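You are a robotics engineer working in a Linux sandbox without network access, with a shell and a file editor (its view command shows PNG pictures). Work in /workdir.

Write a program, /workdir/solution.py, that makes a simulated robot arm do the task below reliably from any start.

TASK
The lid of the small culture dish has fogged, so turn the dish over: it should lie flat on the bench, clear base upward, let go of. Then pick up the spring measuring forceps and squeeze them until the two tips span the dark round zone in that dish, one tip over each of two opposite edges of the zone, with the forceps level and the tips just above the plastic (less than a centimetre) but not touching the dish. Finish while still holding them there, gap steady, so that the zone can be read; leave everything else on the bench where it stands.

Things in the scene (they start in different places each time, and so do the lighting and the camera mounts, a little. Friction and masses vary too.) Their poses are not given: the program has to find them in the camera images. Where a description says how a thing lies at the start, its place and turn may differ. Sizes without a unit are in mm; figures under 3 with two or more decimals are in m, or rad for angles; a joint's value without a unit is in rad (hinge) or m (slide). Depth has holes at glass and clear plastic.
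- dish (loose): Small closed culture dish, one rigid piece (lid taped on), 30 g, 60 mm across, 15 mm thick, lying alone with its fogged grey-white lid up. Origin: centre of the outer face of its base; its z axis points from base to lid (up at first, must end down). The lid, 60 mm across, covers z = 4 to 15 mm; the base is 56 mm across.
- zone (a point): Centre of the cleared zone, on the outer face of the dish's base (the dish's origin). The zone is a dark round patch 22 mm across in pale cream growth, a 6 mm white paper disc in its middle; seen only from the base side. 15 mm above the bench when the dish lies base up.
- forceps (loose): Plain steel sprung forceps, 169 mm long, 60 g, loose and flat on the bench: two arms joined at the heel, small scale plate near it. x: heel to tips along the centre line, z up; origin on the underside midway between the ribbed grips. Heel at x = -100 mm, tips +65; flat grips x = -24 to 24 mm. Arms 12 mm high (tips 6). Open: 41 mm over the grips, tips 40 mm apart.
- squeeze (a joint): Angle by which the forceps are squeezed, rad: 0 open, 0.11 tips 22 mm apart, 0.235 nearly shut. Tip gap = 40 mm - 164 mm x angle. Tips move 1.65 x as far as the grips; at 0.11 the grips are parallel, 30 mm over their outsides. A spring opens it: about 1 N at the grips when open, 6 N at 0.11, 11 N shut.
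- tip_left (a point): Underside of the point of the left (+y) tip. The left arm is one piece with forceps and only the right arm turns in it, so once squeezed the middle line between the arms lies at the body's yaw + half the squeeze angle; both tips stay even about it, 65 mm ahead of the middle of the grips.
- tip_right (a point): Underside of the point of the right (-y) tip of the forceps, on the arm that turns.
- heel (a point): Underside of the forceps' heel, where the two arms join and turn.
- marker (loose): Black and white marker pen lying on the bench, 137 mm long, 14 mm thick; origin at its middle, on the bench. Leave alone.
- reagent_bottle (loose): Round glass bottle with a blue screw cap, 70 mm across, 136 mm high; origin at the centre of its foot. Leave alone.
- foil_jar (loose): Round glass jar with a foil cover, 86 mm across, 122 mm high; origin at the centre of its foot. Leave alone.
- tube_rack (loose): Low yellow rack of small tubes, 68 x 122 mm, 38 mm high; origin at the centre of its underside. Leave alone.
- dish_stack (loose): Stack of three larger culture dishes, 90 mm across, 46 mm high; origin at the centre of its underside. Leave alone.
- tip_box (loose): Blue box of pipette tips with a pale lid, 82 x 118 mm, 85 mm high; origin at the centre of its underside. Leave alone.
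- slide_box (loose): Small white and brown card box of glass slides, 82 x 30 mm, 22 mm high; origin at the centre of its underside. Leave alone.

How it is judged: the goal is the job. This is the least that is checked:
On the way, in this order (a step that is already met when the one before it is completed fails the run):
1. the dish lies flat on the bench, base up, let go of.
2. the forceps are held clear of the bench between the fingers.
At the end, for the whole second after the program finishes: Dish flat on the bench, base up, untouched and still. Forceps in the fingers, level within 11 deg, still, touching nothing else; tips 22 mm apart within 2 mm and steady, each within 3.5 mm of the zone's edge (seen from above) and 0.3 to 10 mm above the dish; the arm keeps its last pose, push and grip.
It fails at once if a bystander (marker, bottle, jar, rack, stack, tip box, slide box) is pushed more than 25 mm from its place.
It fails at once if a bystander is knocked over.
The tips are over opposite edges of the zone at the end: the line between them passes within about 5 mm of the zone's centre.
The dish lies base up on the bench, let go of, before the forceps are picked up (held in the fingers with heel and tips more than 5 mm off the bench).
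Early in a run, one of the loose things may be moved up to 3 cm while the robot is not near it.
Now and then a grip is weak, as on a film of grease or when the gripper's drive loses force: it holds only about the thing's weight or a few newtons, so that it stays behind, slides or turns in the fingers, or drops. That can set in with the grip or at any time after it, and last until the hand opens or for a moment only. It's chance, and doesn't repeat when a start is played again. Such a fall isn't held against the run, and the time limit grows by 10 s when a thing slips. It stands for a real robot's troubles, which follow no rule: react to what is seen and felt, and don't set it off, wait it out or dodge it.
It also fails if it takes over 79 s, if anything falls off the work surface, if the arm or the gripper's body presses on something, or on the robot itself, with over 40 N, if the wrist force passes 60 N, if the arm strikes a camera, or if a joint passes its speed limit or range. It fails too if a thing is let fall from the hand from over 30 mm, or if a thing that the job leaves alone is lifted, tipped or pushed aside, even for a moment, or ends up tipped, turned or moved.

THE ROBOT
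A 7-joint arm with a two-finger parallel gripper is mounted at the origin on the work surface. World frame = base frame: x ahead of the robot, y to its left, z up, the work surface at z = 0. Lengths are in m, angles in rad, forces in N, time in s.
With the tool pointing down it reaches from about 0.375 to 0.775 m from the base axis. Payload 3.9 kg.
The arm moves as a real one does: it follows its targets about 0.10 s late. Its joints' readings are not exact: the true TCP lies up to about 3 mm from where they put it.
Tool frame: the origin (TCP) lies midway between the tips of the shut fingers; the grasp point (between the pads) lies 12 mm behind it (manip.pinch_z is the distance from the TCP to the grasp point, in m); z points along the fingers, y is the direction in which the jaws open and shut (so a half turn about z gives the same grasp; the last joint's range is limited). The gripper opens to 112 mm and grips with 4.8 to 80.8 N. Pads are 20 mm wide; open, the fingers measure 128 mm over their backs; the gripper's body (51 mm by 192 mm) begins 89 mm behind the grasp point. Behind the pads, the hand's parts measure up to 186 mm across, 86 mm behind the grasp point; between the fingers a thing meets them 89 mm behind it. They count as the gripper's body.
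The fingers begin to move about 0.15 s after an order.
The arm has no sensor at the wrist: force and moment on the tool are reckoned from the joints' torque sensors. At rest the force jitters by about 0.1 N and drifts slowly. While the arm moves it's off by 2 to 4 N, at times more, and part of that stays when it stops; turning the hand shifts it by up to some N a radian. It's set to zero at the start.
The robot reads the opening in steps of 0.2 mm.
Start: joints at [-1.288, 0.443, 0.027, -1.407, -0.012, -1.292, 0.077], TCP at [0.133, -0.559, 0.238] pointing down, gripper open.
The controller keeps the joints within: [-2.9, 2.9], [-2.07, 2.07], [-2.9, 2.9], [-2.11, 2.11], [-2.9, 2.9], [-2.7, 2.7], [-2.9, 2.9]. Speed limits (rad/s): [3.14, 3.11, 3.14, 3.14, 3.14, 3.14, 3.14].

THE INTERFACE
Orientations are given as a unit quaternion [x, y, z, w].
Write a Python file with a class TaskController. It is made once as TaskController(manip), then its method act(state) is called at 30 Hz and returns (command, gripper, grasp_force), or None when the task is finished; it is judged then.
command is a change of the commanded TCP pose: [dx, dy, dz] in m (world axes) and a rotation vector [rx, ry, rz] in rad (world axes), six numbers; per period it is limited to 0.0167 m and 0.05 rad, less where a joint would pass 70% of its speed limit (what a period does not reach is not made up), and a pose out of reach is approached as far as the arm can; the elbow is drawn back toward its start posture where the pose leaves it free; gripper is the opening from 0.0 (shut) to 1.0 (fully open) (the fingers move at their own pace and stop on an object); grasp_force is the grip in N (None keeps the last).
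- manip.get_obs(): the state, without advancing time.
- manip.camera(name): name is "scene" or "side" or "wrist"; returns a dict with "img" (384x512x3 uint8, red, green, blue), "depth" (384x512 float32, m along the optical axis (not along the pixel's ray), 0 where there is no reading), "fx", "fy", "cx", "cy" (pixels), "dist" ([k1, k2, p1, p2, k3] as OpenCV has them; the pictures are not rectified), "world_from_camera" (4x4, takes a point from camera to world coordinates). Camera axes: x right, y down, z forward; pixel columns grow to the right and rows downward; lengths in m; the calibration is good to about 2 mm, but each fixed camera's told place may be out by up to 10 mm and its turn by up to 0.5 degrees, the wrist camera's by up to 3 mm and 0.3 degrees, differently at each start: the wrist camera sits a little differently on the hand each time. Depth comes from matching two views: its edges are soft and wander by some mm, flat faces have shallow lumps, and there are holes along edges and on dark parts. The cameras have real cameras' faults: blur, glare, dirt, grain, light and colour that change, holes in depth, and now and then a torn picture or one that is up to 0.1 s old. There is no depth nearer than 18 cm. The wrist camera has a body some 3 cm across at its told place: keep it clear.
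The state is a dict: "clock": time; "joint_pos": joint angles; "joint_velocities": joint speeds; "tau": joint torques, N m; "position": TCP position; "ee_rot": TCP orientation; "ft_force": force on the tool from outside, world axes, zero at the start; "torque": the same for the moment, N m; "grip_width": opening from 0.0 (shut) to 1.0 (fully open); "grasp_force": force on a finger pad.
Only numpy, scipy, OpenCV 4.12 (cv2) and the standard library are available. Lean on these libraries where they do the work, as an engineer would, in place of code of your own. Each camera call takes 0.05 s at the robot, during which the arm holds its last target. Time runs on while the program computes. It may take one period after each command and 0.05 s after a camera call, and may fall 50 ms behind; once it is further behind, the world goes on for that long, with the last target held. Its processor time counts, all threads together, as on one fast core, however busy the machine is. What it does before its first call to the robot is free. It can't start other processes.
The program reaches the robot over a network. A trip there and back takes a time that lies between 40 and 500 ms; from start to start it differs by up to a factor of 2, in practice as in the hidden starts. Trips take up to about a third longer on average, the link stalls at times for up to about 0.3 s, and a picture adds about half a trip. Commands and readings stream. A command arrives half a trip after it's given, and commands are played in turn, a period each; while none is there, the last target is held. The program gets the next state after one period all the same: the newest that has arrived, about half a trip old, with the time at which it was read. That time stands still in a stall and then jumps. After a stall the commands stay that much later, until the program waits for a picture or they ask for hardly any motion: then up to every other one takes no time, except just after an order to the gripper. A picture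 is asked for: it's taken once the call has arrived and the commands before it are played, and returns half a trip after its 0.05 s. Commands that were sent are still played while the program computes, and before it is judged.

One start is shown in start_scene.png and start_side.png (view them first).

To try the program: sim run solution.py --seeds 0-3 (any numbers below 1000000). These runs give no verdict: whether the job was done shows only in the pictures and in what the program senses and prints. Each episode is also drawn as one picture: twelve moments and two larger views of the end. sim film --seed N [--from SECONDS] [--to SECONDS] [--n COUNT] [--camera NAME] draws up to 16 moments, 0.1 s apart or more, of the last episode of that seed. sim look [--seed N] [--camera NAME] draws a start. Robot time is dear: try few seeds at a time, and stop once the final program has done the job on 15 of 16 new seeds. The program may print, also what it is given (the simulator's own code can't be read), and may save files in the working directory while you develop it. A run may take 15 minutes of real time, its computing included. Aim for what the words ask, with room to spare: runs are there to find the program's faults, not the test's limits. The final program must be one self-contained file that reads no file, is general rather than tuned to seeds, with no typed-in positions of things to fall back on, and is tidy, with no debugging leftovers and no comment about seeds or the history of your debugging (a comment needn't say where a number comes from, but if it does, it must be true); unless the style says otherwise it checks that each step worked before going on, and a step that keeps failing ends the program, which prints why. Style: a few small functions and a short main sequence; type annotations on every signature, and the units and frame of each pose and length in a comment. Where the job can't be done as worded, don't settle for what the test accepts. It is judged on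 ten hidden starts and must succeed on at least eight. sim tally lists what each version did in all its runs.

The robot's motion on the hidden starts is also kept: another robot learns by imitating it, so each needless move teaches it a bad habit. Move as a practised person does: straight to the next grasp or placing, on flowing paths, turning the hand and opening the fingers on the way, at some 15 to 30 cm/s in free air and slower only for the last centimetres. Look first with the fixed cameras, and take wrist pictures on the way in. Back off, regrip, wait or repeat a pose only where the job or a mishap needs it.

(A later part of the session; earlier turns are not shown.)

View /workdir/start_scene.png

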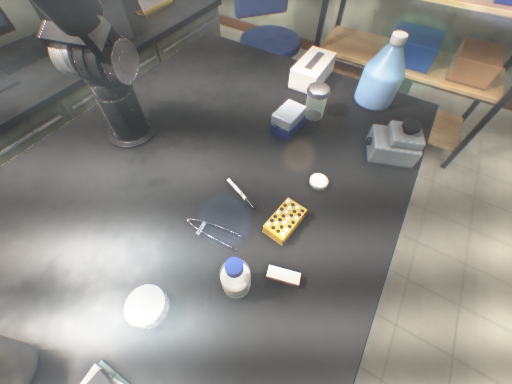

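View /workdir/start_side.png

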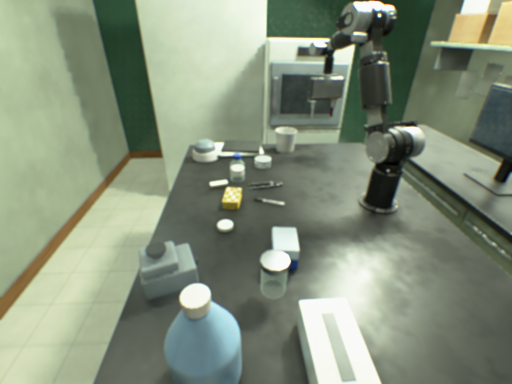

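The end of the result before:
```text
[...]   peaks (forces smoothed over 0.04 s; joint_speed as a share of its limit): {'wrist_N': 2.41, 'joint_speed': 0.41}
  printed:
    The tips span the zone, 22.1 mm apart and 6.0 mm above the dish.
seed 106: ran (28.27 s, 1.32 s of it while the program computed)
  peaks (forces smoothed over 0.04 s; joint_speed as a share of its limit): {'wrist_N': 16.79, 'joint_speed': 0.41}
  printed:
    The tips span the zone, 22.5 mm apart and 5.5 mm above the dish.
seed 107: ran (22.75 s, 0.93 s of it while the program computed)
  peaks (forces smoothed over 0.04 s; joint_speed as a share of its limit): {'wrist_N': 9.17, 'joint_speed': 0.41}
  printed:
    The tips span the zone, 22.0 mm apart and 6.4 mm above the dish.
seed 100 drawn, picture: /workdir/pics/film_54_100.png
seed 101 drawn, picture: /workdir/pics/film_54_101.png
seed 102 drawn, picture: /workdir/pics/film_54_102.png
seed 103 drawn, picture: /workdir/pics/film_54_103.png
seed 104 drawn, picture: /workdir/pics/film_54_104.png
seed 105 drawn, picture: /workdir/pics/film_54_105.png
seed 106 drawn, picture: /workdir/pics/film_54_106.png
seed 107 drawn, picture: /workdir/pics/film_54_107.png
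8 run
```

```bash
cd /workdir; cat > dev/films.py <<'E'
"""Per episode: first scene frame, a later one, the last one, first/last overlay, and the final wrist view."""
import sys,cv2,numpy as np
rows=[]
for f in sys.argv[1:]:
    im=cv2.imread(f);a,b=im[:225,:300],im[450:675,900:1200]
    g=lambda x:cv2.cvtColor(x,cv2.COLOR_BGR2GRAY)
    o=cv2.resize(np.dstack([g(a),g(a),g(b)])[25:225,30:270],(480,400),interpolation=cv2.INTER_CUBIC)
    w=cv2.resize(im[740:1020,200:400],(286,400));cv2.putText(w,f[-7:-4],(5,20),0,.7,(0,0,255),2);rows.append(np.hstack([o,w]))
while len(rows)%2: rows.append(rows[0]*0)
cv2.imwrite('m.png',np.vstack([np.hstack(rows[i:i+2]) for i in range(0,len(rows),2)]))
E
python3 dev/films.py pics/film_54_10?.png
```

View /workdir/m.png

View /workdir/pics/film_54_106.png

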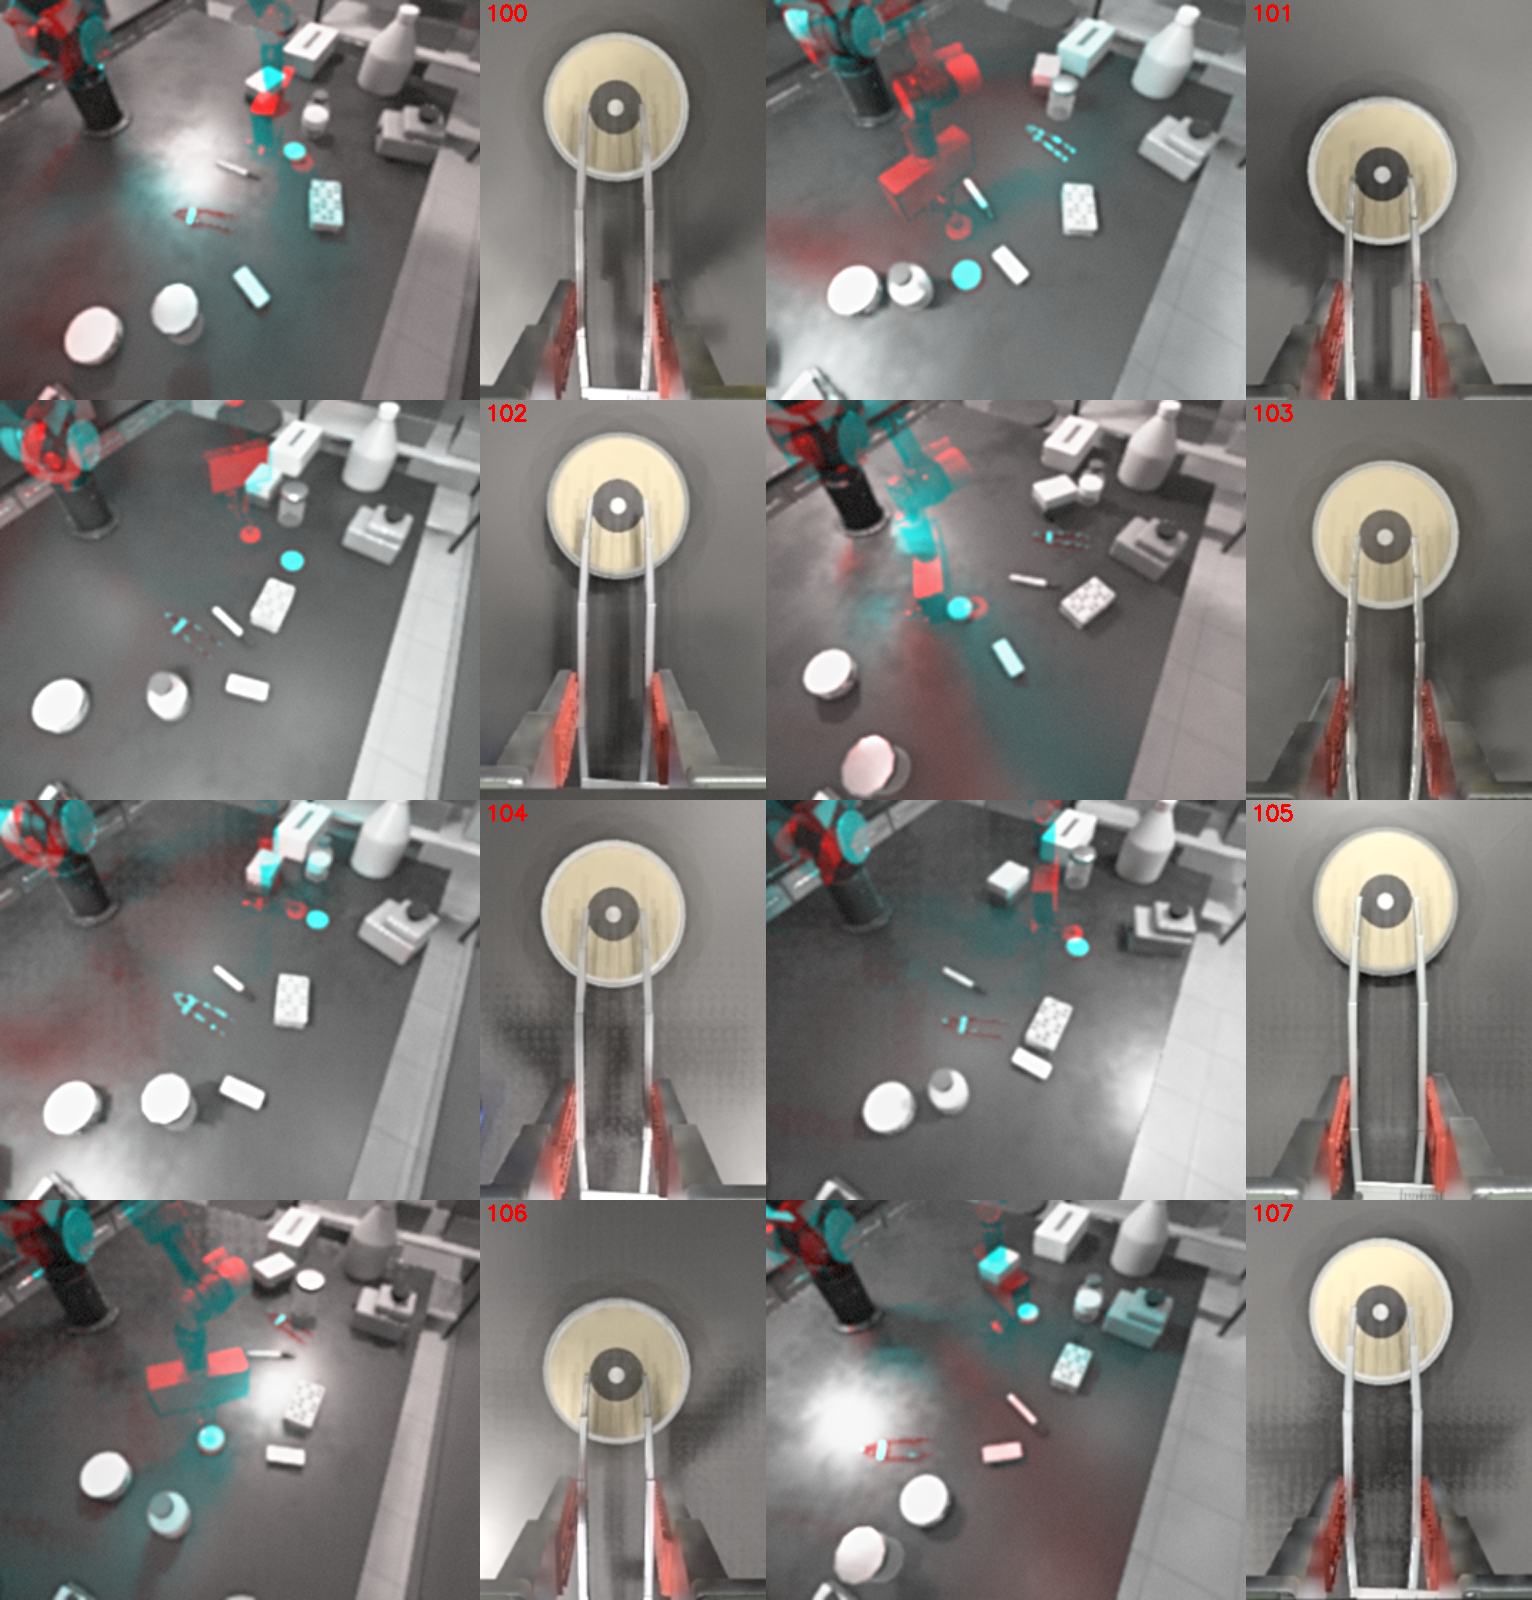

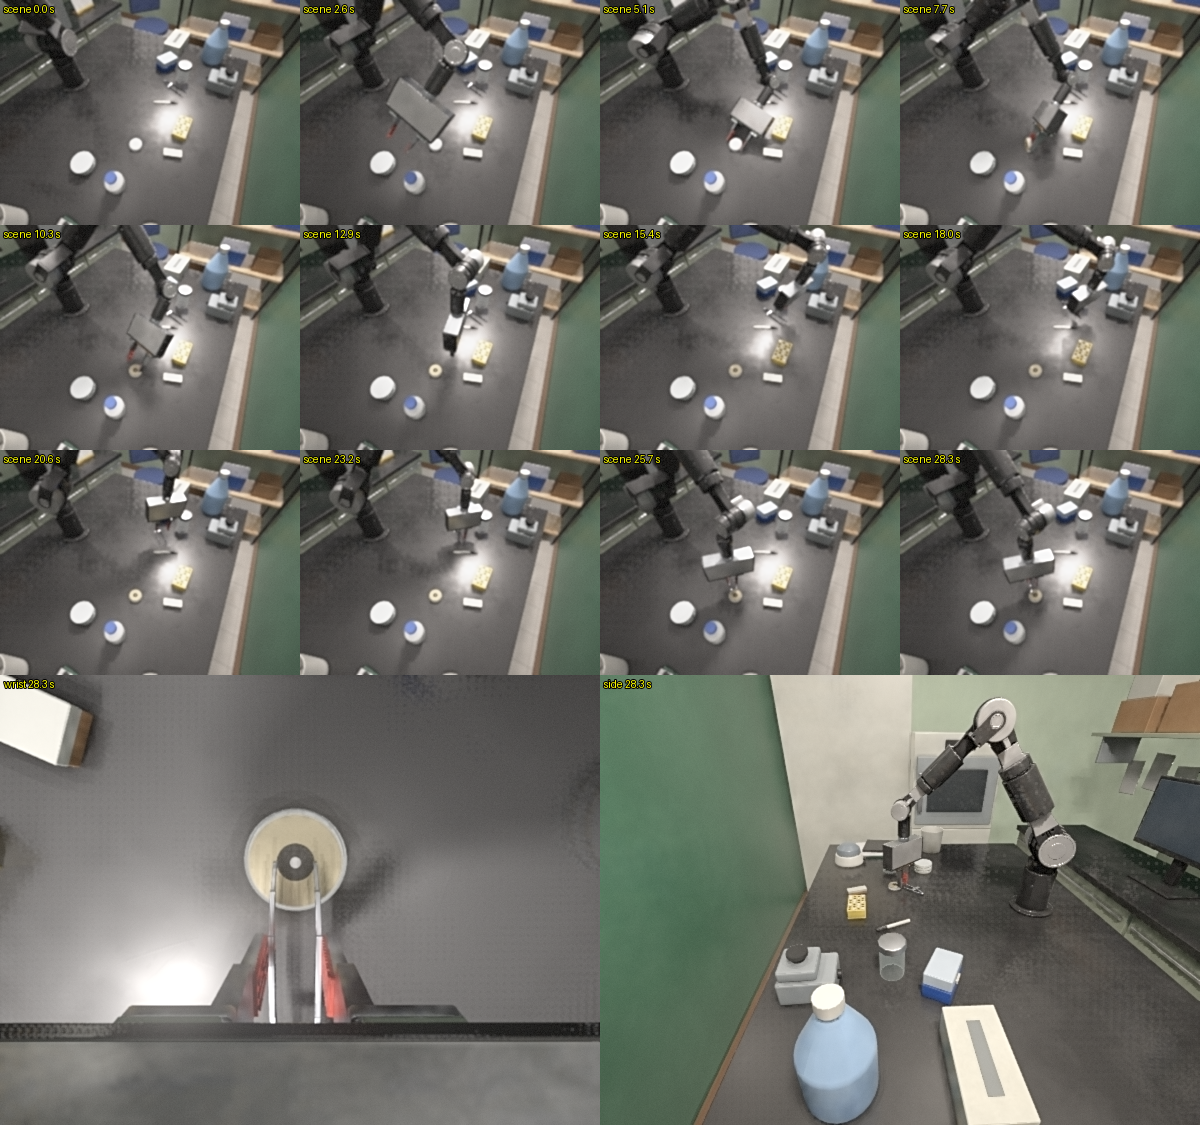

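```bash
cd /workdir; sim run solution.py --seeds 108-115 | tee dev/f2.txt | grep -v "drawn\|printed"; python3 dev/films.py $(grep -o 'pics/film.*png' dev/f2.txt)
```

View /workdir/m.png

```text
seed 108: ran (23.58 s, 0.94 s of it while the program computed)
  peaks (forces smoothed over 0.04 s; joint_speed as a share of its limit): {'wrist_N': 7.57, 'joint_speed': 0.42}
    The tips span the zone, 21.6 mm apart and 6.1 mm above the dish.
seed 109: ran (17.23 s, 3.31 s of it while the program computed)
  peaks (forces smoothed over 0.04 s; joint_speed as a share of its limit): {'wrist_N': 1.73, 'joint_speed': 0.42}
    Giving up: no room to pick up the forceps.
seed 110: ran (19.4 s, 0.82 s of it while the program computed)
  peaks (forces smoothed over 0.04 s; joint_speed as a share of its limit): {'wrist_N': 2.54, 'joint_speed': 0.46}
    The tips span the zone, 22.2 mm apart and 5.7 mm above the dish.
seed 111: ran (21.57 s, 0.91 s of it while the program computed)
  peaks (forces smoothed over 0.04 s; joint_speed as a share of its limit): {'wrist_N': 9.37, 'joint_speed': 0.42}
    The tips span the zone, 21.7 mm apart and 5.5 mm above the dish.
seed 112: ran (23.87 s, 0.96 s of it while the program computed)
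  peaks (forces smoothed over 0.04 s; joint_speed as a share of its limit): {'wrist_N': 3.04, 'joint_speed': 0.41}
    The tips span the zone, 22.2 mm apart and 5.2 mm above the dish.
seed 113: ran (21.91 s, 0.92 s of it while the program computed)
  peaks (forces smoothed over 0.04 s; joint_speed as a share of its limit): {'wrist_N': 10.11, 'joint_speed': 0.41}
    The tips span the zone, 21.9 mm apart and 6.0 mm above the dish.
seed 114: ran (20.97 s, 0.97 s of it while the program computed)
  peaks (forces smoothed over 0.04 s; joint_speed as a share of its limit): {'wrist_N': 7.06, 'joint_speed': 0.4}
    The tips span the zone, 22.1 mm apart and 6.0 mm above the dish.
seed 115: ran (21.42 s, 0.82 s of it while the program computed)
  peaks (forces smoothed over 0.04 s; joint_speed as a share of its limit): {'wrist_N': 8.73, 'joint_speed': 0.52}
    The tips span the zone, 21.3 mm apart and 6.1 mm above the dish.
8 run
```

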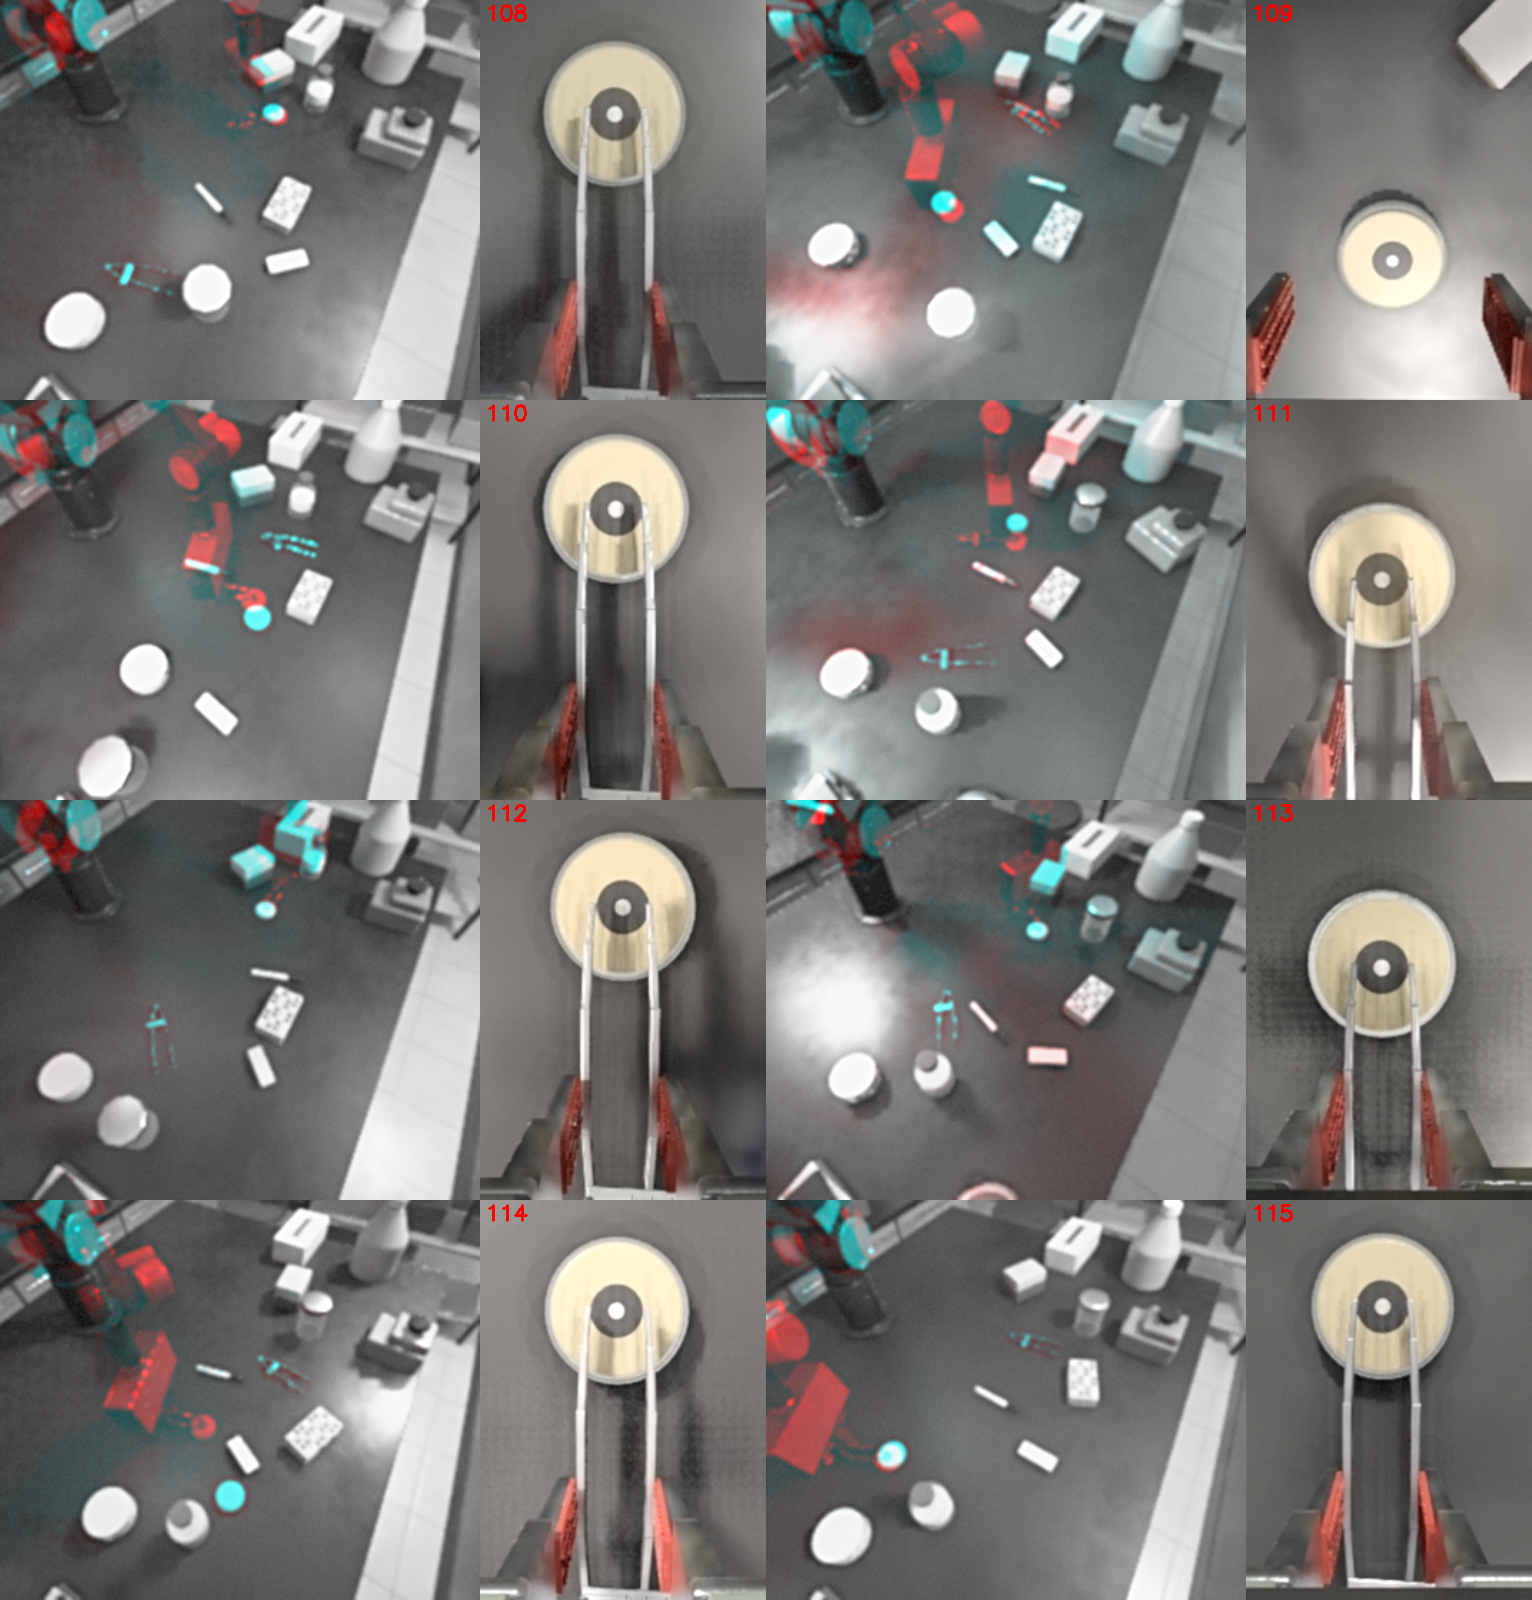

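```bash
cd /workdir; sim film --seed 109 --from 0 --to 16 --n 4 --camera scene; sim tally solution.py; python3 - <<'E'
import cv2,glob,os
f=max(glob.glob('/workdir/pics/part_*_109.png'),key=os.path.getmtime);im=cv2.imread(f);print(im.shape)
h=im.shape[0];s=[p for p in glob.glob('/workdir/pics/film_*_109.png')][0];e=cv2.imread(s)
cv2.imwrite('/workdir/m.png',cv2.hconcat([cv2.resize(x,(600,500),interpolation=cv2.INTER_CUBIC) for x in (e[30:130,130:250],e[480:580,1030:1150],e[800:1050,700:1000])]))
E
grep -n -i "seed\|debug\|open(" solution.py
```

View /workdir/m.png

```text
picture: /workdir/pics/part_4_109.png
versions 1-2: 13 runs
version 3, dev/rec.py: 1 runs, on seeds 5; peak wrist force 36 N, highest fall 5 mm, largest shift of a thing to be left alone 0 mm
version 4, dev/touch.py: 8 runs, on seeds 1-8; peak wrist force 18 N, highest fall 0 mm, largest shift of a thing to be left alone 0 mm
version 5, dev/rec.py: 3 runs, on seeds 5-7; peak wrist force 60 N, highest fall 71 mm, largest shift of a thing to be left alone 2 mm
version 6, dev/rec.py: 3 runs, on seeds 6-7,11; peak wrist force 18 N, highest fall 6 mm, largest shift of a thing to be left alone 0 mm
version 7, dev/rec.py: 8 runs, on seeds 20-27; peak wrist force 12 N, highest fall 6 mm, largest shift of a thing to be left alone 0 mm
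version 8, dev/recf.py: 1 runs, on seeds 22; peak wrist force 11 N, highest fall 4 mm, largest shift of a thing to be left alone 0 mm
version 9, dev/recf.py: 1 runs, on seeds 21; peak wrist force 7 N, highest fall 20 mm, largest shift of a thing to be left alone 0 mm
version 10, dev/recf.py: 1 runs, on seeds 24; peak wrist force 11 N, highest fall 20 mm, largest shift of a thing to be left alone 9 mm
version 11, dev/recf.py: 4 runs, on seeds 30-33; peak wrist force 17 N, highest fall 49 mm, largest shift of a thing to be left alone 0 mm
version 12, dev/recs.py: 1 runs, on seeds 34; peak wrist force 8 N, highest fall 4 mm, largest shift of a thing to be left alone 0 mm
version 13, dev/rec.py: 2 runs, on seeds 32-33; peak wrist force 6 N, highest fall 7 mm, largest shift of a thing to be left alone 0 mm
version 14, solution.py as it stands: 16 runs, on seeds 100-115; peak wrist force 17 N, highest fall 7 mm, largest shift of a thing to be left alone 0 mm
(900, 1200, 3)
644:    def open(self, opening: float) -> Steps:
759:    yield from robot.open(DISH_OPENING)
799:    yield from robot.open(grip.opening())
809:    yield from robot.open(FORCEPS_OPENING)
868:            yield from robot.open(FORCEPS_OPENING)
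```

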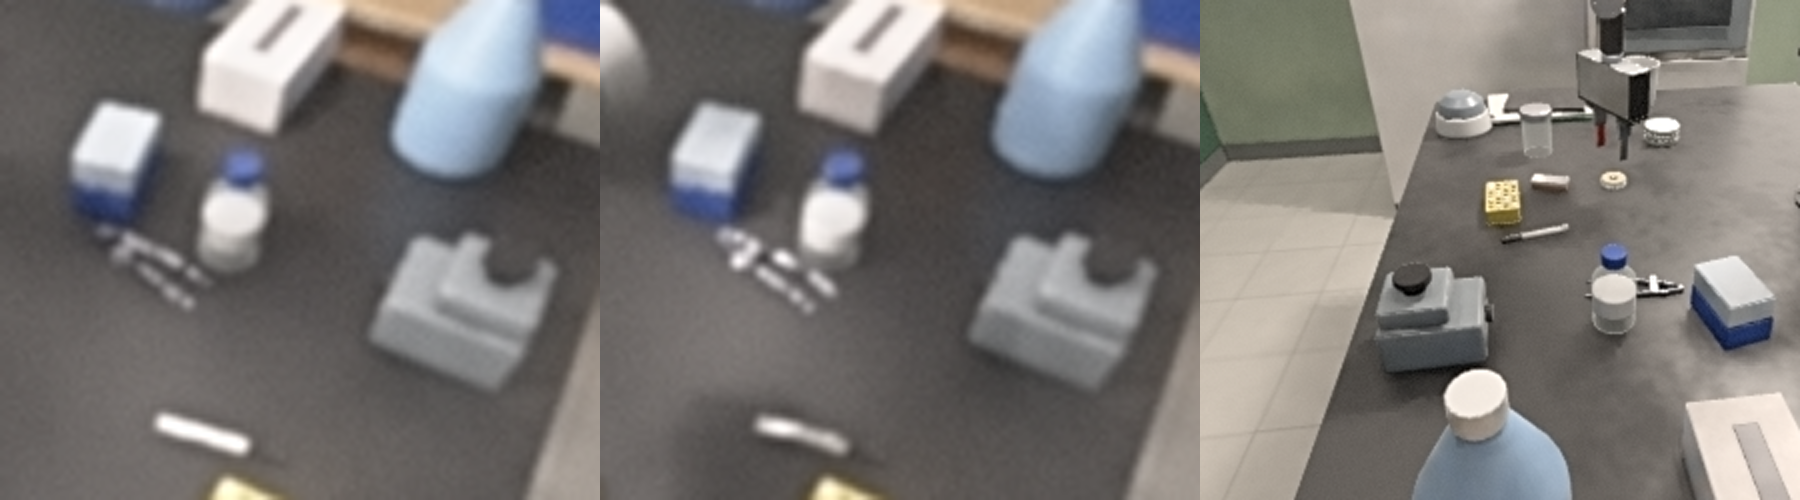

